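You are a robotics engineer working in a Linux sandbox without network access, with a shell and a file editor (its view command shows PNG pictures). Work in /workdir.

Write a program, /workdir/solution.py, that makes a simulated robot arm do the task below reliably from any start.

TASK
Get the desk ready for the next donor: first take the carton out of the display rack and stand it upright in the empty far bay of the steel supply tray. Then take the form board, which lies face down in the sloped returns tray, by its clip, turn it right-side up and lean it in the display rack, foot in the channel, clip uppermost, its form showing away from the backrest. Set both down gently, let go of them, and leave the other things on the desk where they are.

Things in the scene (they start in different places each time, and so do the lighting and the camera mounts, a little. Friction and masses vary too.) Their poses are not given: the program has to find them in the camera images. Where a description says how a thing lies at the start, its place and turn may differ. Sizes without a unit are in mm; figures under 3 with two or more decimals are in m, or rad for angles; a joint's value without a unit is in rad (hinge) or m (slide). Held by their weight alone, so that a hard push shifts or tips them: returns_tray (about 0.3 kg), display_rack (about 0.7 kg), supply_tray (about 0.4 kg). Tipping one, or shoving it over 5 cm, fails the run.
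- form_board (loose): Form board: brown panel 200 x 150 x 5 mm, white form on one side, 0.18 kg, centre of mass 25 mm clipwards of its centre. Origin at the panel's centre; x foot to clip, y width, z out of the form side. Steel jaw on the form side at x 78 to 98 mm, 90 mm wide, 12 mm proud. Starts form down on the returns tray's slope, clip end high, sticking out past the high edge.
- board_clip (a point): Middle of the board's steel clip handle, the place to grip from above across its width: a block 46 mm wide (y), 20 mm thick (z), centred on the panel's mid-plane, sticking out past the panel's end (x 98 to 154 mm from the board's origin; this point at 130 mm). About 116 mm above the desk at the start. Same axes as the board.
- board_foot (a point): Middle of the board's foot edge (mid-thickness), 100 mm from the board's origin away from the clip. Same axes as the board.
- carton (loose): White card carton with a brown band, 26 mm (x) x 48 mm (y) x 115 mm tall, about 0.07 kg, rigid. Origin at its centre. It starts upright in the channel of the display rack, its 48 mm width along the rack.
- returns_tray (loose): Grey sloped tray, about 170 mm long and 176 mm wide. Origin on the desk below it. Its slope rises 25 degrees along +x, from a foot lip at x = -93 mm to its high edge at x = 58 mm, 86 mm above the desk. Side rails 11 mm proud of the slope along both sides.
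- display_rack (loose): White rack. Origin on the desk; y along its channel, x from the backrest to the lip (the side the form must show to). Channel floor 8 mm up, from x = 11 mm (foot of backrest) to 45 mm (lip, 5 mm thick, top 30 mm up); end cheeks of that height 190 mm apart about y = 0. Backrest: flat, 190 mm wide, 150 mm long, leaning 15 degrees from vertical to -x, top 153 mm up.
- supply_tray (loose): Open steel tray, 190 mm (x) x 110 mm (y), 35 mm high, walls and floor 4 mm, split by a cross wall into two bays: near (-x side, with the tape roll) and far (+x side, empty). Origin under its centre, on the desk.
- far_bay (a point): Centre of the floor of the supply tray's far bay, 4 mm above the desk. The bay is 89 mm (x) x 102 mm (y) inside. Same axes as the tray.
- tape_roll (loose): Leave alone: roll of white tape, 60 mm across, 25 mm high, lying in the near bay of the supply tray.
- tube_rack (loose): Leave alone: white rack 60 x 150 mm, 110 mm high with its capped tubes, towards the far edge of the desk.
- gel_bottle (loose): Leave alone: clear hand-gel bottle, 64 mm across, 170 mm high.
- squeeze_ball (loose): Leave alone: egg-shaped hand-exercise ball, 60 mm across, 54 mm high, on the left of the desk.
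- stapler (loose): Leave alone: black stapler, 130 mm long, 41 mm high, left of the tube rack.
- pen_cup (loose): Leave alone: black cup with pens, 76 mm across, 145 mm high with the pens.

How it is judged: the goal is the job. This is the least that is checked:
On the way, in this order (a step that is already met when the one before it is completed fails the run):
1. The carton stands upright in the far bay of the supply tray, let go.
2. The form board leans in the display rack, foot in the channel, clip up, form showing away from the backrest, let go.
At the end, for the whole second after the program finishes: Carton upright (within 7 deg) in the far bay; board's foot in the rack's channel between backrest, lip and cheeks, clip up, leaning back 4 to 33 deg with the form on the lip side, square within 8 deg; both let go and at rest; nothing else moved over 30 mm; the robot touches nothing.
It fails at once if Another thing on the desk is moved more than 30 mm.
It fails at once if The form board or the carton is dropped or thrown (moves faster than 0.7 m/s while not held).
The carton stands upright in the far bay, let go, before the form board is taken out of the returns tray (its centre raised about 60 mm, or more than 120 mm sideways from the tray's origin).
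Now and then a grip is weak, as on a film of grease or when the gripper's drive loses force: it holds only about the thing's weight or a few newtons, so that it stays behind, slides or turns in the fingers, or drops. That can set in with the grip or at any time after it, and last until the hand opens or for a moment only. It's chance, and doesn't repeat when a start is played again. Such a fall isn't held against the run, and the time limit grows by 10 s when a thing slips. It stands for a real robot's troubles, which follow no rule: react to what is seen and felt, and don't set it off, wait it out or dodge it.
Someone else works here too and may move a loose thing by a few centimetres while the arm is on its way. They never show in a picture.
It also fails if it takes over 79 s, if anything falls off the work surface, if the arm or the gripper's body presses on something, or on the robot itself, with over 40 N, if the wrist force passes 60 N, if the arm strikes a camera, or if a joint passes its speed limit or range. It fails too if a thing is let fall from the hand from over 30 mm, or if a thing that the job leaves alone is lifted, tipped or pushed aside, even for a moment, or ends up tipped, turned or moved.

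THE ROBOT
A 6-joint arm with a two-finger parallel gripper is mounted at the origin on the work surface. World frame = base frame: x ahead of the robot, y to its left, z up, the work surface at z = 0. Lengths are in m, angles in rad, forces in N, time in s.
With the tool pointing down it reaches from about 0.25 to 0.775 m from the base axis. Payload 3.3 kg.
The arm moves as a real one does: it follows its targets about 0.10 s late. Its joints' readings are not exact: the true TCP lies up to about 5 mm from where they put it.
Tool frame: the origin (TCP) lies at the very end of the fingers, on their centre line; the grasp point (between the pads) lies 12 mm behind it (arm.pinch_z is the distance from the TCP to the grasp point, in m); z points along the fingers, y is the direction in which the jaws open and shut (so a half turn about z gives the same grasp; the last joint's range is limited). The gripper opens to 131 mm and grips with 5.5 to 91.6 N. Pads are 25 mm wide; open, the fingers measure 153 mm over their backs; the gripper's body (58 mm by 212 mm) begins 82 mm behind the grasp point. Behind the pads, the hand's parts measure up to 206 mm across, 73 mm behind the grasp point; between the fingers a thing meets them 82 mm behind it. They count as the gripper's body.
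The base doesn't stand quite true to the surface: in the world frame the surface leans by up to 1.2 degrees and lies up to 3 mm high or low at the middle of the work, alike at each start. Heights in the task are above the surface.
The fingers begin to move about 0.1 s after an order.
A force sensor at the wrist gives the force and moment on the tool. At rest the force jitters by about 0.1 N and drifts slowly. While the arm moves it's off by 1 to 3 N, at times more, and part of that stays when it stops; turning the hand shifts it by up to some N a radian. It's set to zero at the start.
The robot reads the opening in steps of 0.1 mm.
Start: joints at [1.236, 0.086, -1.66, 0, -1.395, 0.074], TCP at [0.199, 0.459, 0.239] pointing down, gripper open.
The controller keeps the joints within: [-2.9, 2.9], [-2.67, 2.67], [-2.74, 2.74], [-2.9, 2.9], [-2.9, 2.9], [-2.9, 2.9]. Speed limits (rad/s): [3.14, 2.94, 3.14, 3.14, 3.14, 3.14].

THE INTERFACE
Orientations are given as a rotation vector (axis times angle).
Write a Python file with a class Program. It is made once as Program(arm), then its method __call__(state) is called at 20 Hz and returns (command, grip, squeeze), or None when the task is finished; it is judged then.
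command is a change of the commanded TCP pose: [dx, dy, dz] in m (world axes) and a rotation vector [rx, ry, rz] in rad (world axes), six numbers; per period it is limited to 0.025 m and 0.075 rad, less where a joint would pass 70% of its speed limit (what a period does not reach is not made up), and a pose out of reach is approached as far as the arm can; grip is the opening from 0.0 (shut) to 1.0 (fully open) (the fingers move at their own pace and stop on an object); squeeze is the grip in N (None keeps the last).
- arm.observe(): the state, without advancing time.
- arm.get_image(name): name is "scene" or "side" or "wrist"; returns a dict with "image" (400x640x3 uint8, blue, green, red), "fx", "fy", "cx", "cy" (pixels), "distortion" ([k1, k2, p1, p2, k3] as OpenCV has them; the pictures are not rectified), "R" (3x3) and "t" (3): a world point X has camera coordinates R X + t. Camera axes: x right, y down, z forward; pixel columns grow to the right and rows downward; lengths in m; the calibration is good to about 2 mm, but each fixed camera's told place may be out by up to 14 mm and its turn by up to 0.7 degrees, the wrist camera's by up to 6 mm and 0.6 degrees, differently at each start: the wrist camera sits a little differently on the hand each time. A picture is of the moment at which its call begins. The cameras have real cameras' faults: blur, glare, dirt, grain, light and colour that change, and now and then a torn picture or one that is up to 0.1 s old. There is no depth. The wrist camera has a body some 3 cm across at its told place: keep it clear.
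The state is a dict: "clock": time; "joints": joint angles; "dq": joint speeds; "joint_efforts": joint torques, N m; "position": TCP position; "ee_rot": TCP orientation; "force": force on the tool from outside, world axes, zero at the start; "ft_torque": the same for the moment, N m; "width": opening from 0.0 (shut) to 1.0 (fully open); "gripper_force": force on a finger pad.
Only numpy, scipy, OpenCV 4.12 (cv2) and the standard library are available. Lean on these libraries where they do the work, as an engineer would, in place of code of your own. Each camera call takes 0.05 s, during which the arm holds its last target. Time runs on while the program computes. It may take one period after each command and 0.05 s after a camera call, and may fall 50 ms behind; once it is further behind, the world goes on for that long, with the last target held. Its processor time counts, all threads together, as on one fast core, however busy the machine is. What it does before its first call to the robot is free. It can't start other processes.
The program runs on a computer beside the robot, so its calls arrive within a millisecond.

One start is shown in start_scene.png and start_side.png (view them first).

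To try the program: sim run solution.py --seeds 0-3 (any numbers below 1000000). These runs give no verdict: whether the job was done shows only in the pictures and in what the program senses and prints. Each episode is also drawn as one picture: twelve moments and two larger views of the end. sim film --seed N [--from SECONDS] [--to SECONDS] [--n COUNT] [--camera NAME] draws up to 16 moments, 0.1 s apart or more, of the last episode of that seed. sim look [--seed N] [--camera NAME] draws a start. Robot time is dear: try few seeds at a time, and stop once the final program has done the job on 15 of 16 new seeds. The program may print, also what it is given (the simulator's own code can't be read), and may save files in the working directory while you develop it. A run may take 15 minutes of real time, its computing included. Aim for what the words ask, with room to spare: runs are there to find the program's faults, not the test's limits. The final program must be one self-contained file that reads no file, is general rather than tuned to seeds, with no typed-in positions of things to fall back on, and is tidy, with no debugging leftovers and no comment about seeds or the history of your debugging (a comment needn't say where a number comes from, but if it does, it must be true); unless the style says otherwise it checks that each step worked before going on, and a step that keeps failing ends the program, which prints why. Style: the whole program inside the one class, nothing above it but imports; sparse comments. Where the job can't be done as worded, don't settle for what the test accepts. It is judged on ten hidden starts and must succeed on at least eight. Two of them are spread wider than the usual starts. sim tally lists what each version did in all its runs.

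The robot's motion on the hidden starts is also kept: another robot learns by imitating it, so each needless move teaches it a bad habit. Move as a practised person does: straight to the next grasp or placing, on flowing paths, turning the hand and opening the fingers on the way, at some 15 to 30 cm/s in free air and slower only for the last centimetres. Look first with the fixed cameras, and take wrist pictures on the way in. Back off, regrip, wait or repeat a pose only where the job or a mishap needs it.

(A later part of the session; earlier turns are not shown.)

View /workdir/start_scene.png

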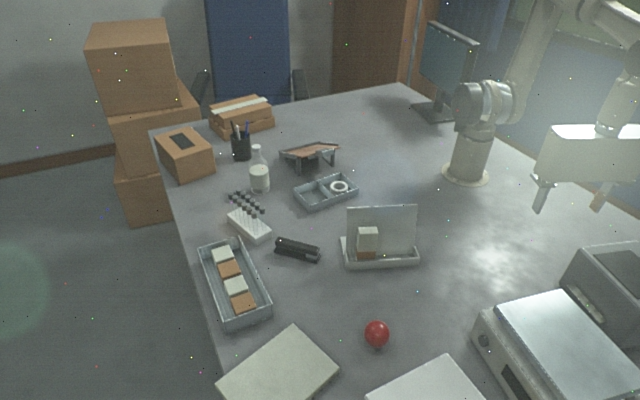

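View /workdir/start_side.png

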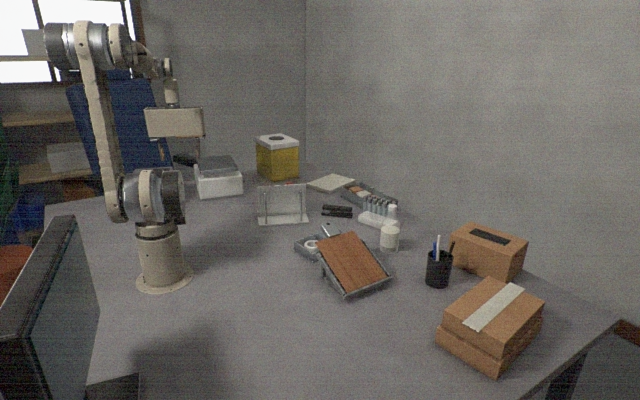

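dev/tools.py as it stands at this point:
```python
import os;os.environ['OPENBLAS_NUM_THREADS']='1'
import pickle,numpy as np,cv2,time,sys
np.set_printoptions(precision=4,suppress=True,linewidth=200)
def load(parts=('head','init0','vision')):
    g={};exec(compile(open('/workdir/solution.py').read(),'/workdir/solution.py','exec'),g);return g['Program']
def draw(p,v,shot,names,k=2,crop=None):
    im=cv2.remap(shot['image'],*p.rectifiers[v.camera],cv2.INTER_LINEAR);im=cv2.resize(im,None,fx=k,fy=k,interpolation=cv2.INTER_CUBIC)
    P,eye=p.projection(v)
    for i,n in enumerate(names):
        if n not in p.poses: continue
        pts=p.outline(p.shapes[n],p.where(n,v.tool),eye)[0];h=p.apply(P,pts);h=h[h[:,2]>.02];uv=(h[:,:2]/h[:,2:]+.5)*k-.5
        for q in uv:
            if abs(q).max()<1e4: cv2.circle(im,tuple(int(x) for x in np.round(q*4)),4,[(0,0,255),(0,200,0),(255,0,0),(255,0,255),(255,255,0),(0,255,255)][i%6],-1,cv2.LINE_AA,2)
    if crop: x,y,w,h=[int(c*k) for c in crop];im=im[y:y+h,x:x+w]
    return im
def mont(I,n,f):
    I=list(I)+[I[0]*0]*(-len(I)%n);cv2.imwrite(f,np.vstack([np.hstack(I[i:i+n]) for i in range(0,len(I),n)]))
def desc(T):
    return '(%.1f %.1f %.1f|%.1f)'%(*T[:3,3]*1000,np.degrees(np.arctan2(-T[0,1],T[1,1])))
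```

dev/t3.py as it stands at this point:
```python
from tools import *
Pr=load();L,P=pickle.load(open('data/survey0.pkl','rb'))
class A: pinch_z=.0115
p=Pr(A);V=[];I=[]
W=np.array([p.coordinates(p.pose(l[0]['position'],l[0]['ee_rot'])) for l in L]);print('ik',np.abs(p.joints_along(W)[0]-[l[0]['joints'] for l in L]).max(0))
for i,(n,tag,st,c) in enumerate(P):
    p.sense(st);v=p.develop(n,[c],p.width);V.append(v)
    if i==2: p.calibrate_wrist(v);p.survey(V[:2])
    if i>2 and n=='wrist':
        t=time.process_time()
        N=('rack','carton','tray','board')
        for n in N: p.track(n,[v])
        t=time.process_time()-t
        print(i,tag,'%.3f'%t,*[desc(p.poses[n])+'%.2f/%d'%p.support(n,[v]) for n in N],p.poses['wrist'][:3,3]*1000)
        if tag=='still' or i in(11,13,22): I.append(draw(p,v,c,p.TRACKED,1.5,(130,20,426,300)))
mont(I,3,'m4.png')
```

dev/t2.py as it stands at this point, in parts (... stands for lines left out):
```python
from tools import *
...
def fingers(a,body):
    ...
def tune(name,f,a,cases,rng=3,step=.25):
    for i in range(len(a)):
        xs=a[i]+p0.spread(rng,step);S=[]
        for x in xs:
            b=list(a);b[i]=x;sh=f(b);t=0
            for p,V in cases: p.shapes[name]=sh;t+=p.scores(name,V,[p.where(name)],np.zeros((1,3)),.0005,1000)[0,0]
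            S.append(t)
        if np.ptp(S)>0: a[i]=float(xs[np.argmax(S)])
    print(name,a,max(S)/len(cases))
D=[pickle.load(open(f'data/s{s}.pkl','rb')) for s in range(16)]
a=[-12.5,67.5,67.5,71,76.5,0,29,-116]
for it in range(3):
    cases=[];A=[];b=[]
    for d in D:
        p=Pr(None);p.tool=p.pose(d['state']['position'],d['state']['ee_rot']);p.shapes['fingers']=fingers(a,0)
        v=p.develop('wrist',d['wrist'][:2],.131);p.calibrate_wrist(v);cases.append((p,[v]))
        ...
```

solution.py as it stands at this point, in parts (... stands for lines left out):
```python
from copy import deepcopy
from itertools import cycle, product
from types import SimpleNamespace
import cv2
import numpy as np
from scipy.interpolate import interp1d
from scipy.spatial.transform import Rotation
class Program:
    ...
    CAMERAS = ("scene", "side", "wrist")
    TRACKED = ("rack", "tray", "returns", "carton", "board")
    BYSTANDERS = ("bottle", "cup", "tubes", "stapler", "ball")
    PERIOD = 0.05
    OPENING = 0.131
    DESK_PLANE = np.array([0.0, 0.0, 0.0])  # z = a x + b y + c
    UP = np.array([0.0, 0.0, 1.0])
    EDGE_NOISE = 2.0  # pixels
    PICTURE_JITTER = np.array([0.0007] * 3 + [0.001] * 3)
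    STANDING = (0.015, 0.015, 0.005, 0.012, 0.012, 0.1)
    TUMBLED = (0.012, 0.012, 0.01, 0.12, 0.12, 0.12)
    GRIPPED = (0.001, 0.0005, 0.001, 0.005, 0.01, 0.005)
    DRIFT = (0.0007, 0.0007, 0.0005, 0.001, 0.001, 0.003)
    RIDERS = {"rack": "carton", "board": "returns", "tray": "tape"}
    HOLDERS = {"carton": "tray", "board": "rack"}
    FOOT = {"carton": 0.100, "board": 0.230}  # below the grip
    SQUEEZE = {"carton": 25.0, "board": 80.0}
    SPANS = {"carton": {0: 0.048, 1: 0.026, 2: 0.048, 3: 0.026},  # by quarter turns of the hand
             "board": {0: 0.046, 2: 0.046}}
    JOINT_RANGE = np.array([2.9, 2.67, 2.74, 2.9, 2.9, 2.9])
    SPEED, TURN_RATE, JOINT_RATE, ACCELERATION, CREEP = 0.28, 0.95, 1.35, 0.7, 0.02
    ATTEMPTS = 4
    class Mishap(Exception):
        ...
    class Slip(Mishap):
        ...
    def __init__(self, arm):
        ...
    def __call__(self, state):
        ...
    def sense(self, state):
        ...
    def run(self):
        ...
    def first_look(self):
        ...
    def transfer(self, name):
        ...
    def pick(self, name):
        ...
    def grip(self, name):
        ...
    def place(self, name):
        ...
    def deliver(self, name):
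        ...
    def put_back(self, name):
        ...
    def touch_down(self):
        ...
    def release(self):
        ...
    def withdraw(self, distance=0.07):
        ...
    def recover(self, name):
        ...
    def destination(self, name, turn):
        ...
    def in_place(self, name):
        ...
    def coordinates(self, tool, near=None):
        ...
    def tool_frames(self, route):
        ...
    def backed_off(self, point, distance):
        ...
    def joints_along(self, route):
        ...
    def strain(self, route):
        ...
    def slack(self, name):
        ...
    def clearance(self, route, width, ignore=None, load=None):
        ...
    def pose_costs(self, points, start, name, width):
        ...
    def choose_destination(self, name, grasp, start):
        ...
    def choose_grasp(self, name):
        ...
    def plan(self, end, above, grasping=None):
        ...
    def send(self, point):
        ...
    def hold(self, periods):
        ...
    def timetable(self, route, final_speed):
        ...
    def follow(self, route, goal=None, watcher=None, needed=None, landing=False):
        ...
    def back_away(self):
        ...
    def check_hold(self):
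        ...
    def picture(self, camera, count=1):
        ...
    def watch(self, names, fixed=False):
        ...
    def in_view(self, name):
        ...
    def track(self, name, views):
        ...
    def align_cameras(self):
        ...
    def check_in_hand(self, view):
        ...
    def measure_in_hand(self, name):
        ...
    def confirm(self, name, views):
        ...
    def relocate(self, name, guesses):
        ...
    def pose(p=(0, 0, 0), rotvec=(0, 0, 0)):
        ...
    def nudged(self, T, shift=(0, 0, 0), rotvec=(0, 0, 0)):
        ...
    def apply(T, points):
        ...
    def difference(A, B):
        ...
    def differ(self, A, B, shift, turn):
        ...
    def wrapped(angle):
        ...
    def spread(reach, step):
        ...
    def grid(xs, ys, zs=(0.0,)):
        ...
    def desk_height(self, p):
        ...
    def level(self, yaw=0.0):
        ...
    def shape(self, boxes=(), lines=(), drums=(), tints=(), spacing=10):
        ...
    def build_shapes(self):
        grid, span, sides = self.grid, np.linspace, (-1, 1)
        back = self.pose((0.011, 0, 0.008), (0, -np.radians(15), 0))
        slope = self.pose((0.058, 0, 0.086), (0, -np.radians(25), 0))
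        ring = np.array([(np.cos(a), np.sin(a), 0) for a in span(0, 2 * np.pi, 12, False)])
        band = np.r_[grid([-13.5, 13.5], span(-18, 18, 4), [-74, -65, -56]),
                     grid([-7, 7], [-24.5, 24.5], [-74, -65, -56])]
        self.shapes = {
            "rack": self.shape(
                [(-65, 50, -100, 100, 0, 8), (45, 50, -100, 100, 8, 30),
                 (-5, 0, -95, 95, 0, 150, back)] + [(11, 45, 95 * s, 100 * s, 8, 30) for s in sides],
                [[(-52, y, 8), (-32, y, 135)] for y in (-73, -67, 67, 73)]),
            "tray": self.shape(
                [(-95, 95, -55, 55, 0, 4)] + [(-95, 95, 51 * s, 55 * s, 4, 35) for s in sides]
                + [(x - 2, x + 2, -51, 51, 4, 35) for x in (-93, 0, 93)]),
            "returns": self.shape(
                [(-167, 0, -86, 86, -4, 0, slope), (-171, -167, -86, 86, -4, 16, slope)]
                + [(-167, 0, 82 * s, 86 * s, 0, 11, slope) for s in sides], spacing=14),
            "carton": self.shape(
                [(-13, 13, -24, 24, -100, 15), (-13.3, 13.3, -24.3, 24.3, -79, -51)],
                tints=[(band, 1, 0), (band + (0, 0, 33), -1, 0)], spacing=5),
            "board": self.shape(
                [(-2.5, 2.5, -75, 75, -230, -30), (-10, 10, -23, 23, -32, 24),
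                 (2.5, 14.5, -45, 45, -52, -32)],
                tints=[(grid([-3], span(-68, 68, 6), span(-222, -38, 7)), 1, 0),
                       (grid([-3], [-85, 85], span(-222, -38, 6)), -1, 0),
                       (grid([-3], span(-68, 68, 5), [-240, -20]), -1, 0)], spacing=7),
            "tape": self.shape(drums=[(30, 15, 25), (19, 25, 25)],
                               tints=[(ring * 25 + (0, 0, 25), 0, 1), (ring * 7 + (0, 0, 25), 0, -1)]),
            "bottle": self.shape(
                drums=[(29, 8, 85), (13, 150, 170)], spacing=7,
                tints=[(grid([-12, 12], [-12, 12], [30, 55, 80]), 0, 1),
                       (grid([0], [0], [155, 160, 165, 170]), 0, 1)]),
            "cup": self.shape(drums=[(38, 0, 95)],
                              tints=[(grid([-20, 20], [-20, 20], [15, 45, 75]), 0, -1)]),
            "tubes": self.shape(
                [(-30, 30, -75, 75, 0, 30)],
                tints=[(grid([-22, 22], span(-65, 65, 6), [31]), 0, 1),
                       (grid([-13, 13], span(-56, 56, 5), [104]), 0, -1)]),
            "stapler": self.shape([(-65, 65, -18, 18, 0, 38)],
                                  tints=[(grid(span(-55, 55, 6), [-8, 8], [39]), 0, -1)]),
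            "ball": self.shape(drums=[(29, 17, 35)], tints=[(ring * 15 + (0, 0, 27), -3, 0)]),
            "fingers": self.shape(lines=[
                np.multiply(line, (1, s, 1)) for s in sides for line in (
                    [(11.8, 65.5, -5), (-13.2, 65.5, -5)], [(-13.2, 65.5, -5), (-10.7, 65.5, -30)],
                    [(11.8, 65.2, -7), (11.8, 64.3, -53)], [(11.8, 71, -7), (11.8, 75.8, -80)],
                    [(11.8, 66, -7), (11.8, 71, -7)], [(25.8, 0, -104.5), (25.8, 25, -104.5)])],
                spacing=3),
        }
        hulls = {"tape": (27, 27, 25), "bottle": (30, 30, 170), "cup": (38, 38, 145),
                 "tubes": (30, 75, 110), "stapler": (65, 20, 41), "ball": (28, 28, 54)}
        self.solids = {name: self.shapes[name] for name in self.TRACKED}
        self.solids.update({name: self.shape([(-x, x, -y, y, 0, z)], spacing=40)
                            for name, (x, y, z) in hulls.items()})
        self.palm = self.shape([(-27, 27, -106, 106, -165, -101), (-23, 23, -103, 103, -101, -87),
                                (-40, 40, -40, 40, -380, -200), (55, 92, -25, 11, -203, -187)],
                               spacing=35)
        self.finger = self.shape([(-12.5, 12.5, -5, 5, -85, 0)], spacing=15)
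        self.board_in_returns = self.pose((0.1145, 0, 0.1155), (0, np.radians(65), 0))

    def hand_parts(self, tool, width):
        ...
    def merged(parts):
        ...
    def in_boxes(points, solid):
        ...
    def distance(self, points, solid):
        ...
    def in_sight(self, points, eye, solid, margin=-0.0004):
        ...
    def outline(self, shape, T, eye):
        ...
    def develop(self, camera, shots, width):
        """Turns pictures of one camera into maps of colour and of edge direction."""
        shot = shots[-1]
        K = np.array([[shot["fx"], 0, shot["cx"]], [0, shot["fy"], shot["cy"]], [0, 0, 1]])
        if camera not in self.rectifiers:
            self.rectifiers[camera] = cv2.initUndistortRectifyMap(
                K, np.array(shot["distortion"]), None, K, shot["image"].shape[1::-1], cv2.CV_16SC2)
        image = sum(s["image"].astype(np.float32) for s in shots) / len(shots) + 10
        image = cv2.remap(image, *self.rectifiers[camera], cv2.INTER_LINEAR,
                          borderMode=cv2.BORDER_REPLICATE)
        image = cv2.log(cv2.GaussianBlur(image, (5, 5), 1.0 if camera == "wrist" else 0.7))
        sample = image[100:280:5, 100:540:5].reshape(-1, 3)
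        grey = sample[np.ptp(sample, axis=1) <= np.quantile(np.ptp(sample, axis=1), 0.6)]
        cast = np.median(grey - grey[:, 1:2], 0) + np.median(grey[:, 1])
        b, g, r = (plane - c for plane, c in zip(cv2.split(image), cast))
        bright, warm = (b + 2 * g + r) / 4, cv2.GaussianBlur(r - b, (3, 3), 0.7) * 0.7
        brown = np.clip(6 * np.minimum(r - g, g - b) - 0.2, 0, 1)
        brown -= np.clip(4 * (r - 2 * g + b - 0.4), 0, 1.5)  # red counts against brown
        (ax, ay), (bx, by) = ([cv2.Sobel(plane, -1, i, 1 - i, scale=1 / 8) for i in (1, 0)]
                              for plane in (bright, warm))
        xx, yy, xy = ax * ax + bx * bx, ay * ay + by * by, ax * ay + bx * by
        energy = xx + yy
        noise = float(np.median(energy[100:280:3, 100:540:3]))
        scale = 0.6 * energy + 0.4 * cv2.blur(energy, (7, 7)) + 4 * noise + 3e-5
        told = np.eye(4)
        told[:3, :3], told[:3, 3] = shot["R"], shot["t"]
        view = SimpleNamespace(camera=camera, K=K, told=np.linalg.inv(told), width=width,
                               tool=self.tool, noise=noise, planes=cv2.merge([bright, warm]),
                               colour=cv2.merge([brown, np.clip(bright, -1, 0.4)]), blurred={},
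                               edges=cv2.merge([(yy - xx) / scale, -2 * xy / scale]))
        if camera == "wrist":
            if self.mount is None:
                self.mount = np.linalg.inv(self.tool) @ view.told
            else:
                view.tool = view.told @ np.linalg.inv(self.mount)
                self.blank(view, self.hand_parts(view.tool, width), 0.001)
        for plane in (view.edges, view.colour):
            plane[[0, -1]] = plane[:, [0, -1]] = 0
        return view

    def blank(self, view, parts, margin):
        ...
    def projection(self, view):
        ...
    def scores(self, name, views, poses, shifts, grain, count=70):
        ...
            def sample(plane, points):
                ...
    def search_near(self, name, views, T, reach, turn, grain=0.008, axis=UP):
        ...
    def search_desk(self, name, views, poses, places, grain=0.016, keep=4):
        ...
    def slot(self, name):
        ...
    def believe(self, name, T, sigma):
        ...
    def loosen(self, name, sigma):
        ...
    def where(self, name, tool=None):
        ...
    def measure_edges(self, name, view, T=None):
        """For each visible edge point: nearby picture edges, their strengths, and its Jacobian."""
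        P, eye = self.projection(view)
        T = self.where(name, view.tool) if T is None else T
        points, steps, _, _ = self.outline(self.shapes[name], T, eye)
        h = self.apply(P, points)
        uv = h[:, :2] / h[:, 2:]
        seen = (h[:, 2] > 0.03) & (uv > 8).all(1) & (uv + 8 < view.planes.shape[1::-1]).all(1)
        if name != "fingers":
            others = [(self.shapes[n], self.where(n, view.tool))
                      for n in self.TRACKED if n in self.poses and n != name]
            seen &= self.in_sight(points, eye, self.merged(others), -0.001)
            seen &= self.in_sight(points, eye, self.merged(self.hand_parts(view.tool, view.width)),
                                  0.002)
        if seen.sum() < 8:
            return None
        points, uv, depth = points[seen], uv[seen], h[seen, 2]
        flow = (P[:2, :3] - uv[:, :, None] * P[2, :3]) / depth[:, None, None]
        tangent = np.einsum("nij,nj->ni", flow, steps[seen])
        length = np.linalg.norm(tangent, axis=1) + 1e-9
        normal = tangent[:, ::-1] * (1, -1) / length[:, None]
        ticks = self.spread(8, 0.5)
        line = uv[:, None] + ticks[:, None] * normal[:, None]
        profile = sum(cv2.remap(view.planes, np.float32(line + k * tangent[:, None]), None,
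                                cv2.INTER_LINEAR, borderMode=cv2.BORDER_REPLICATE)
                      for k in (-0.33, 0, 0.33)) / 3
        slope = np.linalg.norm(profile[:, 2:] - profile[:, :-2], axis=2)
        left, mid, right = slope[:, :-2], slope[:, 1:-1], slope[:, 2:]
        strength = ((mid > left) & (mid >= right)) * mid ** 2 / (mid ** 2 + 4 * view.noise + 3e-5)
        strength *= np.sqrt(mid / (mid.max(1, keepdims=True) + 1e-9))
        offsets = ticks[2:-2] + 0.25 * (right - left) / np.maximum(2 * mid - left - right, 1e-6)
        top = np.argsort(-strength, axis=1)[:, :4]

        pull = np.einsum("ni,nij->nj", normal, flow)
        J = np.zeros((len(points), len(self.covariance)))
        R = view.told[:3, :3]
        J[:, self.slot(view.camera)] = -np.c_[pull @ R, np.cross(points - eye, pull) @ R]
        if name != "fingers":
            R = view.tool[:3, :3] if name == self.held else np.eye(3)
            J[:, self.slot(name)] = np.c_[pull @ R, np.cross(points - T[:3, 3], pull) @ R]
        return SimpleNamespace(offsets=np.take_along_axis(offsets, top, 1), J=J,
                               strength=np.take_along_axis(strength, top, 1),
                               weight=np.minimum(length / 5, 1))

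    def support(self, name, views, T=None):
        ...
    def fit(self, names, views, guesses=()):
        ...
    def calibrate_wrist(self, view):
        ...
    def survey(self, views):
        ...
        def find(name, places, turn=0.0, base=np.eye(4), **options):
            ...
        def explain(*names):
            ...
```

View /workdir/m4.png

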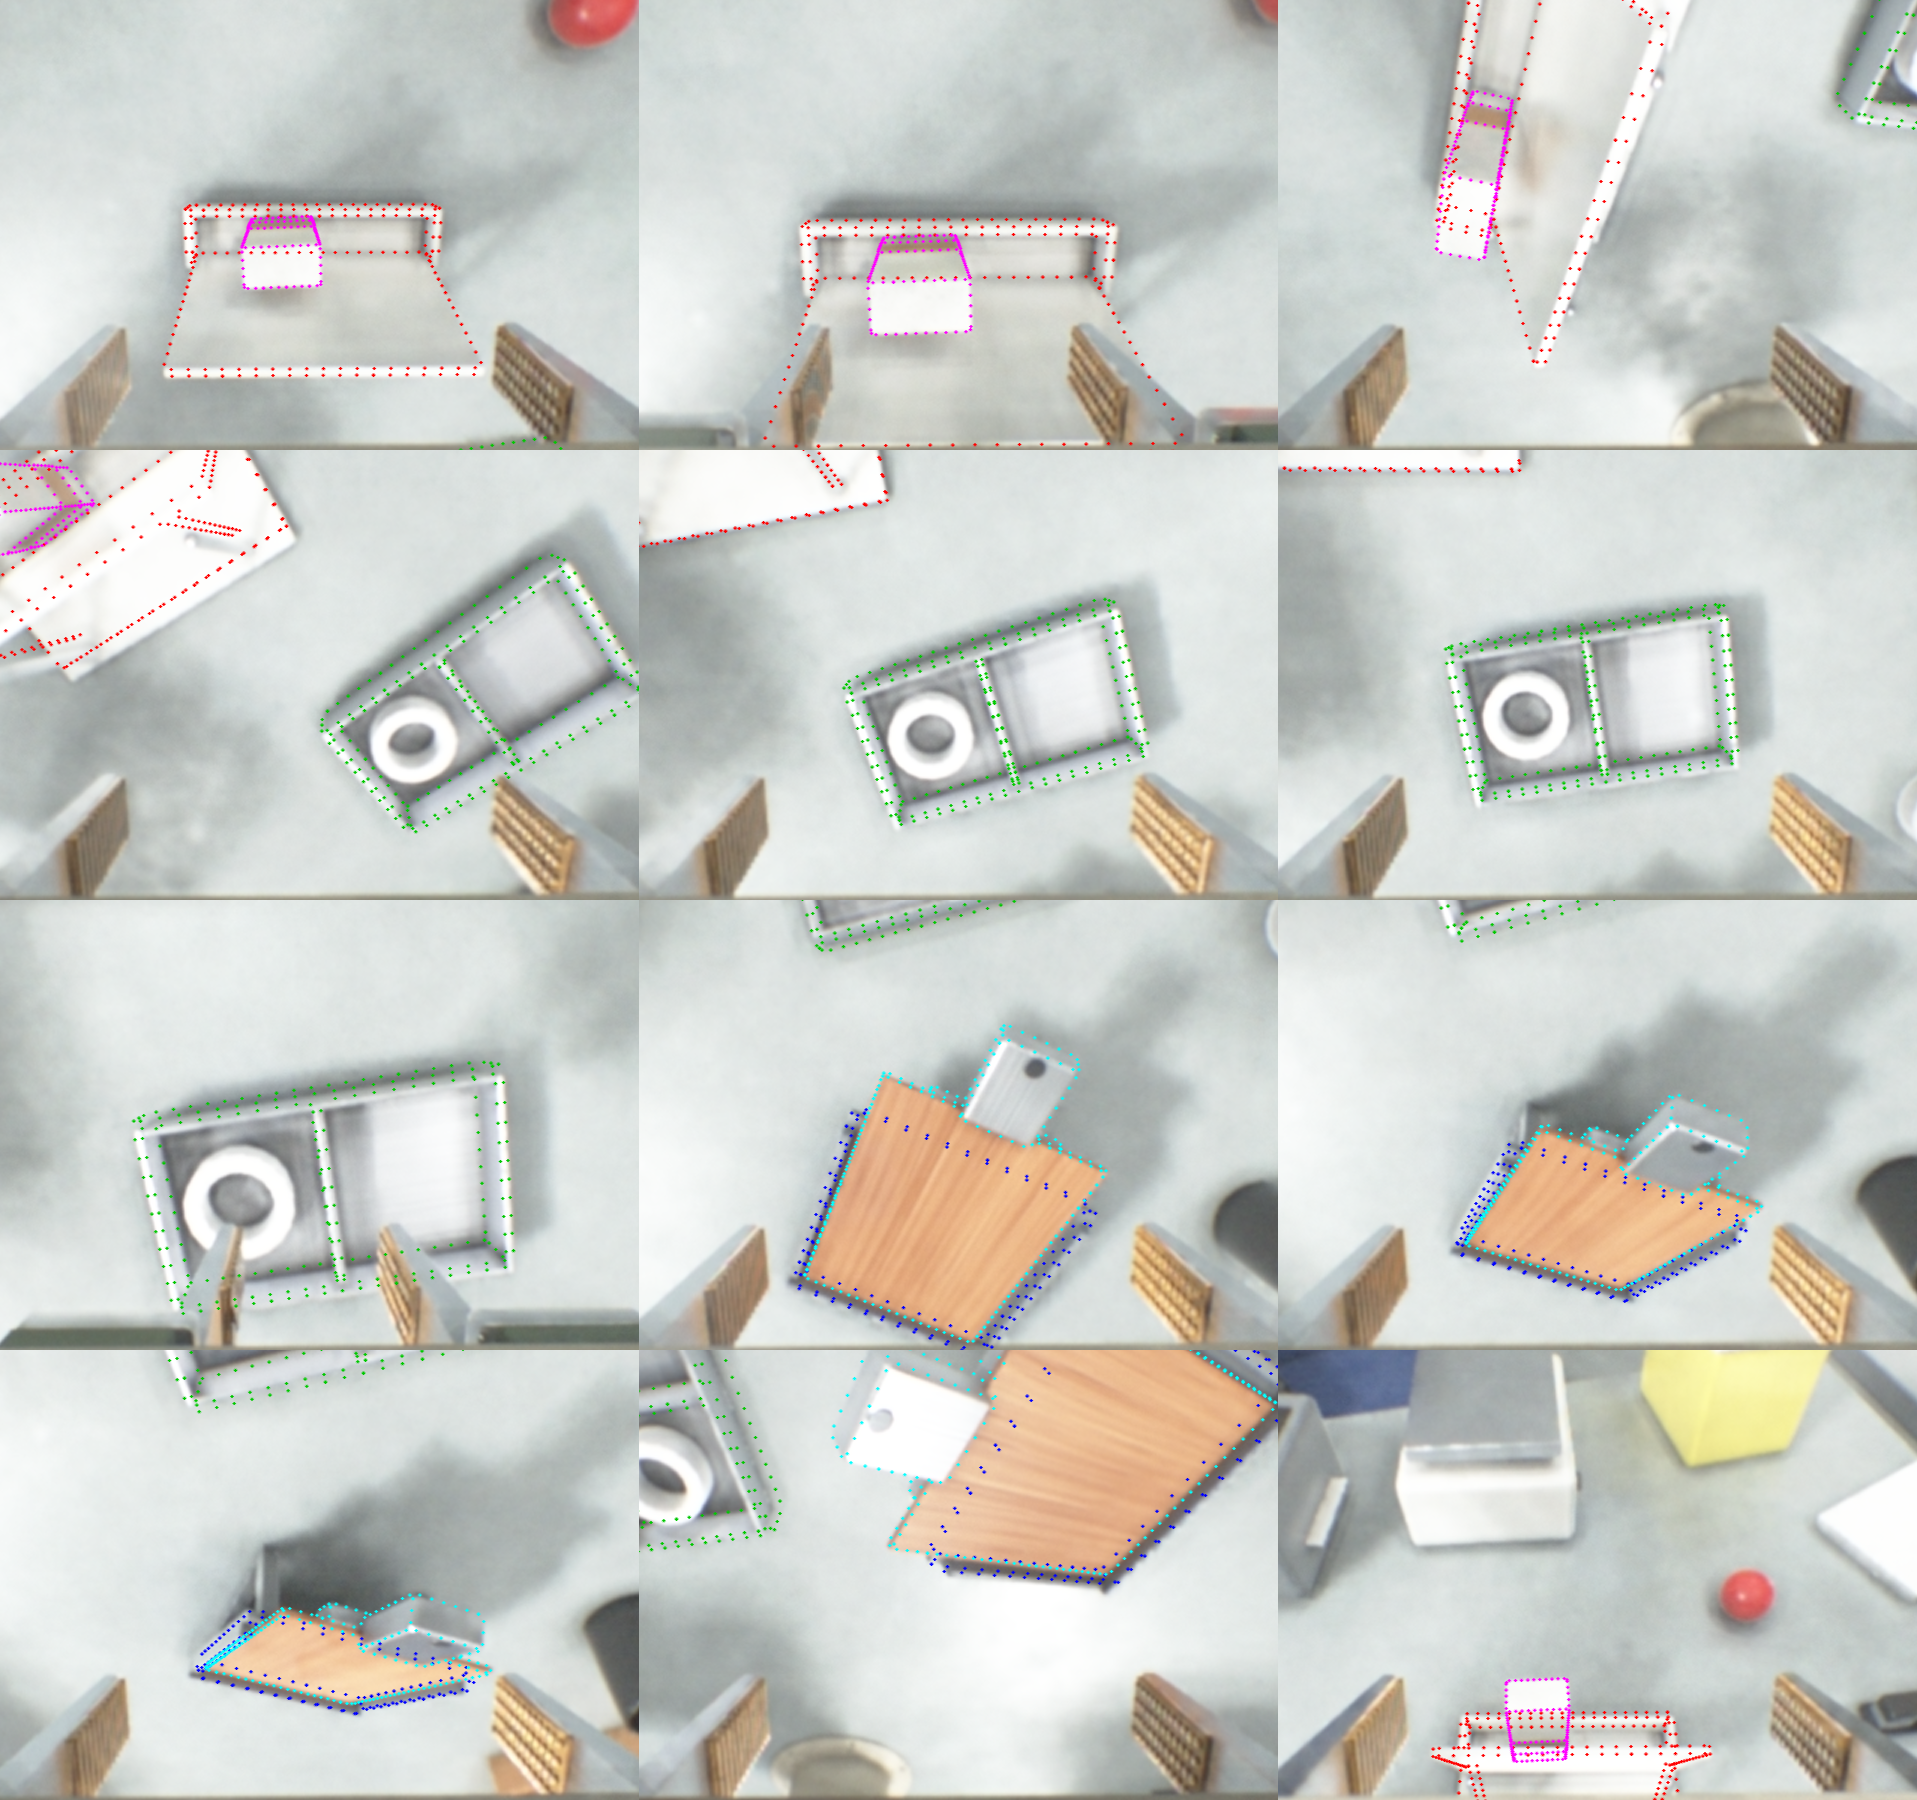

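```bash
cd /workdir; cat > dev/ed.py <<'E'
s=open('/workdir/solution.py').read()
def rep(a,b):
    global s
    assert s.count(a)==1,(s.count(a),a)
    s=s.replace(a,b)
def method(name,new):
    global s
    import re
    i=s.index('    def %s('%name);m=re.search(r'\n\n    (def |@|# ---)',s[i:]);j=i+m.start() if m else len(s)
    s=s[:i]+new.strip('\n')+s[j:]
def save(): open('/workdir/solution.py','w').write(s.rstrip('\n')+'\n')
E
cd dev; python3 - <<'E'
from ed import *
rep('(-65, 50, -100','(-78, 50, -100');rep('[(-52, y, 8), (-32, y, 135)]','[(-66, y, 8), (-32, y, 135)]')
rep('0.6 * energy + 0.4 * cv2.blur(energy, (7, 7)) + 4 * noise + 3e-5','0.55 * energy + 0.6 * cv2.blur(energy, (15, 15)) + 4 * noise + 8e-5')
rep('np.sqrt(mid / (mid.max(1, keepdims=True) + 1e-9))','(mid / (mid.max(1, keepdims=True) + 1e-9)) ** 0.75')
save()
E
cd ..; cat > dev/t2.py <<'E'
from tools import *
Pr=load();sides=(-1,1)
p0=Pr(None);back = p0.pose((0.011, 0, 0.008), (0, -np.radians(15), 0))
def tune(name,f,a,cases,rng=3,step=.25):
    for i in range(len(a)):
        xs=a[i]+p0.spread(rng,step);S=[]
        for x in xs:
            b=list(a);b[i]=x;sh=f(b);t=0
            for p,V in cases: p.shapes[name]=sh;t+=p.scores(name,V,[p.where(name)],p.grid(*[p.spread(.002,.001)]*2),.0005,1000).max()
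            S.append(t)
        if np.ptp(S)>0: a[i]=float(xs[np.argmax(S)])
    print(name,a,max(S)/len(cases))
cases=[]
for d in [pickle.load(open(f'data/s{s}.pkl','rb')) for s in range(16)]:
    p=Pr(None);p.tool=np.eye(4);V=[p.develop(n,d[n],.131) for n in p.CAMERAS[:2]];import copy;p.survey(copy.deepcopy(V));cases.append((p,V))
a=[-78,100,-66,-32,67,73,8]
for it in range(2): tune('rack',lambda a:p0.shape([(a[0],50,-a[1],a[1],0,a[6]),(45,50,-a[1],a[1],a[6],30),(-5,0,-95,95,0,150,back)]+[(11,45,95*s,a[1]*s,a[6],30) for s in sides],[[(a[2],y,8),(a[3],y,135)] for y in (-a[4],-a[5],a[4],a[5])]),a,cases,8,1)
E
python3 dev/t2.py; python3 dev/t3.py | cut -c1-165
cat > dev/wrap.py <<'E'


import pickle, time, traceback
Base = Program
def desc(T):
    return '(%.1f %.1f %.1f|y%.1f t%.1f)'%(*T[:3,3]*1000,np.degrees(np.arctan2(-T[0,1],T[1,1])),np.degrees(np.arccos(np.clip(T[2,2],-1,1))))
class Program(Base):
    def __init__(s, arm):
        s.log, s.pics, s.events = [], [], []
        Base.__init__(s, arm)
    def ev(s, *a):
        s.events.append('%.2f '%s.now + ' '.join(str(x) for x in a))
    def __call__(s, st):
        try: c = Base.__call__(s, st)
        except Exception: print(traceback.format_exc()); c = None
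        s.log.append((st, s.target.copy(), s.held, s.opening))
        if c is None or st['clock'] > 77:
            pickle.dump((s.log, s.pics, s.events), open('data/last.pkl', 'wb')); return None
        return c
    def develop(s, camera, shots, width):
        s.pics.append((camera, shots, s.state, dict(s.poses), s.held, s.covariance.copy()))
        return Base.develop(s, camera, shots, width)
    def track(s, name, views):
        old = s.poses[name]; r = Base.track(s, name, views)
        s.ev('  track', name, views[0].camera, desc(s.poses[name]) if s.poses[name] is not old else '-'); return r
def gen(n):
    def f(s, *a, **k):
        s.ev(n, [x for x in a if isinstance(x, str)]); r = yield from getattr(Base, n)(s, *a, **k)
        s.ev(n, 'end', np.round(s.target, 3), s.held and desc(s.where(s.held)), 'F', np.round(s.forces[-1], 1), 'w %.1f'%(s.width*1000)); return r
    setattr(Program, n, f)
def fun(n):
    def f(s, *a, **k):
        t = time.process_time(); r = getattr(Base, n)(s, *a, **k)
        s.ev(n, 'cpu %.3f'%(time.process_time()-t), r if isinstance(r, (bool, np.bool_, list)) else '', *[x+desc(s.where(x)) for x in a if isinstance(x, str)]); return r
    setattr(Program, n, f)
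for n in 'follow grip touch_down release put_back recover measure_in_hand'.split(): gen(n)
for n in 'survey plan choose_grasp align_cameras confirm relocate in_place'.split(): fun(n)
E
cat > dev/go.sh <<'E'
#!/bin/bash
cd /workdir; cat solution.py dev/wrap.py $EXTRA > dev/logged.py
for s in "$@"; do rm -f data/last.pkl; sim run dev/logged.py --seeds $s | grep -v '^1 run'; [ -f data/last.pkl ] && mv data/last.pkl data/r$s$TAG.pkl; done
E
chmod +x dev/go.sh; cat > dev/ev.py <<'E'
from tools import *
for a in sys.argv[1:]:
    L,P,E=pickle.load(open(f'data/r{a}.pkl','rb'));print('==',a);print('\n'.join(E))
E
dev/go.sh 0; python3 dev/ev.py 0
```

```text
rack [-75.0, 100.0, -64.0, -40.0, 74.0, 74.0, 9.0] 0.6855771
rack [-76.0, 100.0, -64.0, -48.0, 74.0, 74.0, 9.0] 0.68987787
ik [0.0002 0.001  0.0004 0.0001 0.0005 0.0004]
3 still 0.029 (377.3 226.4 2.6|74.3)0.45/165 (368.2 258.6 113.5|76.8)0.90/64 (462.6 -41.6 -2.1|-6.1)0.00/0 (450.1 -220.8 115.8|46.1)0.00/0 [-1.747  -2.2894  0.6024]
4 still 0.032 (377.3 226.4 2.6|74.3)0.42/106 (368.5 258.8 114.4|76.6)0.99/73 (462.6 -41.6 -2.1|-6.1)0.00/0 (450.1 -220.8 115.8|46.1)0.00/0 [-1.8458 -2.2455  0.6526]
5 still 0.056 (377.3 226.4 2.6|74.3)0.35/150 (369.0 259.8 114.9|76.7)0.70/111 (466.6 -47.8 -2.4|-7.0)0.81/66 (450.1 -220.8 115.8|46.1)0.00/0 [-1.3529 -2.2429  0.731 
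6 mov 0.057 (377.3 226.4 2.6|74.3)0.34/150 (369.2 259.8 114.9|76.7)0.77/110 (465.9 -48.9 -4.2|-6.7)0.79/70 (450.1 -220.8 115.8|46.1)0.00/0 [-1.2062 -2.1657  0.7446]
7 mov 0.071 (377.3 226.4 2.6|74.3)0.22/165 (369.4 259.6 115.3|76.8)0.75/108 (469.2 -46.5 -0.6|-6.8)0.56/105 (450.1 -220.8 115.8|46.1)0.00/0 [-1.13   -2.1324  0.8581]
8 mov 0.068 (377.3 226.4 2.6|74.3)0.19/202 (369.8 259.0 115.9|76.8)0.69/108 (469.8 -47.5 -2.2|-6.6)0.53/137 (450.1 -220.8 115.8|46.1)0.00/0 [-1.2201 -2.0478  0.8738]
9 mov 0.067 (377.3 226.4 2.6|74.3)0.19/199 (369.8 259.1 115.9|76.8)0.62/107 (469.2 -49.1 -4.7|-6.5)0.63/196 (450.1 -220.8 115.8|46.1)0.00/0 [-1.195  -2.0535  0.8173]
10 mov 0.068 (377.3 226.4 2.6|74.3)0.21/217 (369.6 258.5 115.5|76.8)0.66/109 (469.1 -49.4 -5.4|-6.6)0.68/201 (450.1 -220.8 115.8|46.1)0.00/0 [-1.035  -2.0757  0.7928
11 mov 0.058 (377.3 226.4 2.6|74.3)0.21/204 (369.3 258.0 115.1|76.8)0.60/114 (469.1 -49.5 -5.6|-6.6)0.74/202 (450.1 -220.8 115.8|46.1)0.00/0 [-1.0004 -2.0665  0.7967
12 mov 0.049 (377.3 226.4 2.6|74.3)0.34/191 (369.3 258.1 115.0|76.8)0.54/51 (469.9 -49.1 -5.7|-6.5)0.67/206 (450.1 -220.8 115.8|46.1)0.00/0 [-1.191  -1.9832  0.812 ]
13 mov 0.037 (377.3 226.4 2.6|74.3)0.39/106 (369.1 258.2 114.9|76.9)0.00/0 (472.3 -48.6 -5.3|-6.4)0.61/212 (450.1 -220.8 115.8|46.1)0.00/0 [-1.6722 -1.9398  0.7864]
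14 mov 0.039 (385.6 227.3 6.2|74.7)0.80/76 (376.7 258.8 118.5|77.3)0.00/0 (473.6 -48.5 -4.9|-6.4)0.56/211 (450.1 -220.8 115.8|46.1)0.00/0 [-1.9565 -1.9801  0.8252]
15 mov 0.044 (386.2 227.5 7.0|74.7)0.93/55 (376.6 258.8 118.4|77.3)0.00/0 (474.6 -48.1 -4.0|-6.4)0.63/211 (450.1 -220.8 115.8|46.1)0.00/0 [-2.2666 -1.9616  0.8323]
16 mov 0.043 (386.6 227.4 7.3|74.6)0.93/55 (376.6 258.6 118.5|77.3)0.00/0 (472.3 -47.6 -2.4|-6.5)0.59/211 (450.1 -220.8 115.8|46.1)0.00/0 [-2.4367 -1.9397  0.8597]
17 still 0.044 (386.8 227.3 7.6|74.6)0.93/55 (376.5 258.5 118.5|77.3)0.00/0 (471.2 -47.3 -1.2|-6.4)0.69/211 (450.1 -220.8 115.8|46.1)0.00/0 [-2.5731 -1.9379  0.8666]
18 still 0.027 (386.7 227.2 7.6|74.6)0.22/20 (376.5 258.5 118.5|77.3)0.00/0 (470.9 -47.1 0.7|-6.4)0.78/171 (450.1 -220.8 115.8|46.1)0.00/0 [-2.5182 -2.0143  0.8348]
19 still 0.059 (386.3 227.3 7.6|74.7)0.00/0 (376.2 258.5 118.4|77.4)0.00/0 (471.6 -47.5 0.3|-6.4)0.77/59 (460.9 -220.0 119.9|46.2)0.82/162 [-2.7192 -1.8229  1.0379]
20 mov 0.057 (386.3 227.3 7.6|74.7)0.00/0 (376.2 258.5 118.4|77.4)0.00/0 (471.6 -47.5 0.3|-6.4)0.59/52 (460.8 -220.0 119.5|46.2)0.81/162 [-2.6903 -1.8007  1.0415]
21 mov 0.057 (386.4 227.3 7.8|74.7)0.00/0 (376.3 258.6 118.6|77.4)0.00/0 (470.3 -49.3 0.7|-6.4)0.36/40 (460.7 -220.1 119.8|46.2)0.85/166 [-2.5486 -1.7949  0.8247]
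22 mov 0.060 (386.5 227.4 7.7|74.6)0.00/0 (376.3 258.6 118.3|77.4)0.00/0 (470.0 -47.3 -0.1|-6.5)0.23/38 (460.6 -220.0 119.7|46.1)0.75/166 [-2.4829 -1.7679  1.1539]
23 mov 0.047 (386.5 227.3 7.7|74.6)0.00/0 (376.3 258.6 118.3|77.3)0.00/0 (469.7 -46.4 -0.4|-6.4)0.68/52 (460.5 -220.5 119.2|46.3)0.67/146 [-2.3285 -1.7345  1.277 ]
24 mov 0.045 (386.5 227.3 7.7|74.6)0.00/0 (376.3 258.6 118.3|77.3)0.00/0 (469.8 -46.2 -0.2|-6.4)0.66/54 (460.6 -221.3 118.9|46.5)0.74/134 [-2.2917 -1.7398  1.2516]
25 mov 0.044 (386.5 227.2 7.7|74.6)0.00/0 (376.3 258.6 118.4|77.3)0.00/0 (469.9 -45.9 0.0|-6.4)0.67/54 (460.4 -221.7 118.5|46.5)0.74/133 [-2.2916 -1.7571  1.2398]
26 still 0.046 (386.5 227.2 7.7|74.6)0.00/0 (376.3 258.6 118.4|77.3)0.00/0 (470.0 -45.7 0.3|-6.4)0.70/54 (460.0 -222.1 118.2|46.6)0.78/135 [-2.3088 -1.7783  1.2217]
29 still 0.074 (386.0 227.2 7.2|74.6)0.65/64 (376.4 258.9 118.6|77.3)0.00/0 (470.0 -45.2 0.5|-6.4)0.60/145 (459.9 -218.9 119.5|46.7)0.68/151 [-2.0656 -2.0004  0.7912
30 still 0.036 (386.0 227.2 7.2|74.6)0.62/66 (376.4 258.9 118.6|77.3)0.05/47 (470.0 -45.2 0.5|-6.4)0.00/0 (459.9 -218.9 119.5|46.7)0.00/0 [-2.0656 -2.0004  0.7912]
seed 0: ran (15.37 s, 0.87 s of it while the program computed)
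  peaks (forces smoothed over 0.04 s; joint_speed as a share of its limit): {'wrist_N': 24.81, 'joint_speed': 0.39}
  printed:
    Done: the carton stands in the far bay and the board leans in the rack.
seed 0 drawn, picture: /workdir/pics/film_18_0.png
== 0
0.15 survey cpu 1.331 []
0.15 choose_grasp cpu 0.020  carton(360.1 256.5 109.6|y75.6 t0.6)
0.15 plan cpu 0.004 
0.15 follow ['carton']
1.32   track rack wrist (378.0 226.3 0.9|y75.0 t0.8)
1.37   track carton wrist -
1.57   track rack wrist (378.0 226.2 0.4|y74.9 t0.8)
1.62   track carton wrist -
1.82   track rack wrist (382.0 224.1 -2.8|y74.7 t1.0)
1.87   track carton wrist -
2.07   track rack wrist (382.4 224.8 -2.4|y74.6 t1.3)
2.12   track carton wrist (368.8 255.9 104.7|y77.0 t0.9)
2.32   track rack wrist (382.4 225.1 -2.1|y74.7 t1.1)
2.37   track carton wrist (368.2 258.5 111.2|y76.5 t0.7)
2.57   track rack wrist (382.7 225.4 -2.4|y74.7 t1.1)
2.62   track carton wrist (368.4 258.6 113.0|y76.9 t0.6)
3.02 follow end [0.368 0.259 0.113 1.342 0.003 0.01 ] None F [-0.6 -0.6  0.1] w 94.0
3.02 grip ['carton']
3.42 grip end [0.368 0.259 0.113 1.342 0.003 0.01 ] (368.4 258.5 113.0|y76.9 t0.6) F [ 0.   0.1 -0.6] w 47.8
3.42 plan cpu 0.056 
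3.42 follow []
3.62   track tray wrist -
3.82   track tray wrist -
4.02   track tray wrist -
4.22   track tray wrist -
4.42   track tray wrist -
4.62   track tray wrist -
4.82   track tray wrist -
5.02   track tray wrist -
5.22   track tray wrist -
5.42   track tray wrist -
5.62   track tray wrist -
5.82   track tray wrist -
6.22 follow end [ 0.509 -0.048  0.107  1.442  0.003  0.004] (509.3 -47.7 109.0|y82.7 t0.3) F [-0.5 -0.9 -0.8] w 47.8
6.22 touch_down []
6.32 touch_down end [ 0.509 -0.048  0.108  1.443  0.003  0.003] (509.5 -48.0 107.9|y82.7 t0.3) F [-1.6  1.  25. ] w 47.7
6.32 release []
6.52 release end [ 0.509 -0.048  0.108  1.443  0.003  0.003] None F [0.2 0.1 1.1] w 62.2
6.52 confirm cpu 0.008 True carton(509.8 -47.5 109.3|y82.8 t0.5)
6.52 in_place cpu 0.000 True carton(509.8 -47.5 109.3|y82.8 t0.5)
6.52 choose_grasp cpu 0.035  board(450.6 -221.0 115.9|y46.1 t65.5)
6.52 plan cpu 0.004 
6.52 follow ['board']
7.52   track board wrist -
7.72   track board wrist (456.5 -224.2 116.4|y45.8 t64.9)
7.92   track board wrist (457.7 -221.8 118.8|y46.3 t65.2)
8.12   track board wrist (457.9 -221.5 119.5|y46.5 t65.3)
8.47 follow end [ 0.458 -0.222  0.119  0.814  0.539  0.006] None F [-0.3 -0.5 -0.9] w 92.0
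8.47 grip ['board']
8.62 align_cameras cpu 0.049 
8.92 grip end [ 0.458 -0.222  0.119  0.814  0.539  0.006] (457.3 -222.1 118.6|y46.5 t65.4) F [-0.4 -0.7 -0.6] w 45.5
8.92 plan cpu 0.052 
8.92 follow []
9.72   track rack scene (382.6 225.4 -1.1|y74.7 t1.3)
10.12   track rack scene (382.5 225.4 -0.8|y74.7 t1.3)
10.52   track rack scene (382.5 225.5 -0.6|y74.8 t1.3)
10.92   track rack scene (382.5 225.6 -0.5|y74.8 t1.3)
11.32   track rack scene (382.7 225.7 -0.4|y74.8 t1.3)
11.72   track rack scene (382.8 226.0 -0.3|y74.8 t1.3)
12.12   track rack scene (382.9 226.3 -0.1|y74.8 t1.3)
12.42 follow end [ 0.375  0.178  0.23   1.275 -0.936  0.038] (375.8 179.8 233.7|y75.0 t19.0) F [-1.3  0.3 -1.4] w 45.5
12.42 touch_down []
12.87 touch_down end [ 0.375  0.178  0.225  1.278 -0.937  0.036] (375.8 180.0 223.5|y74.8 t19.3) F [-1.  -1.4  5.2] w 45.5
12.87 release []
13.07 release end [ 0.375  0.178  0.225  1.278 -0.937  0.036] None F [-0.  -0.2  1.4] w 60.0
13.07 follow []
13.92 follow end [ 0.361  0.124  0.267  1.278 -0.937  0.036] None F [-1.  -0.7  1.2] w 76.0
14.02 confirm cpu 0.016 True board(372.6 173.3 218.2|y75.3 t21.3)
14.02 in_place cpu 0.000 True board(372.6 173.3 218.2|y75.3 t21.3)
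```

View /workdir/pics/film_18_0.png

```bash
cd /workdir; cat >> dev/tools.py <<'E'
class Arm: pinch_z=.0115
def replay(tag,sel=lambda cam,t,held:True):
    L,P,E=pickle.load(open(f'/workdir/data/r{tag}.pkl','rb'));p=load()(Arm)
    for i,(cam,shots,st,poses,held,cov) in enumerate(P):
        if i>2 and not sel(cam,st['clock'],held): continue
        p.sense(st);p.poses=dict(poses);p.held=held;p.covariance=cov.copy();v=p.develop(cam,shots,p.width)
        if i in(1,2): p.first_views.append(v)
        if i>2: yield p,v,shots[-1]
E
cat > dev/show.py <<'E'
from tools import *
tag,t0,t1,step=sys.argv[1],float(sys.argv[2]),float(sys.argv[3]),int(sys.argv[4]);cams=sys.argv[5:] or ['wrist'];I=[]
for i,(p,v,c) in enumerate(replay(tag,lambda cam,t,h:t0<=t<=t1 and cam in cams)):
    if i%step: continue
    im=draw(p,v,c,() if 'raw' in cams else ('rack','tray','x','carton','board'),1.5,(120,20,426,300) if v.camera=='wrist' else (140,30,426,300)).copy();cv2.putText(im,'%.2f'%p.now,(5,20),0,.7,(0,0,255),2);I.append(im)
mont(I[:12],3,'m1.png')
E
python3 dev/show.py 0 5.2 12.5 3
```

View /workdir/m1.png

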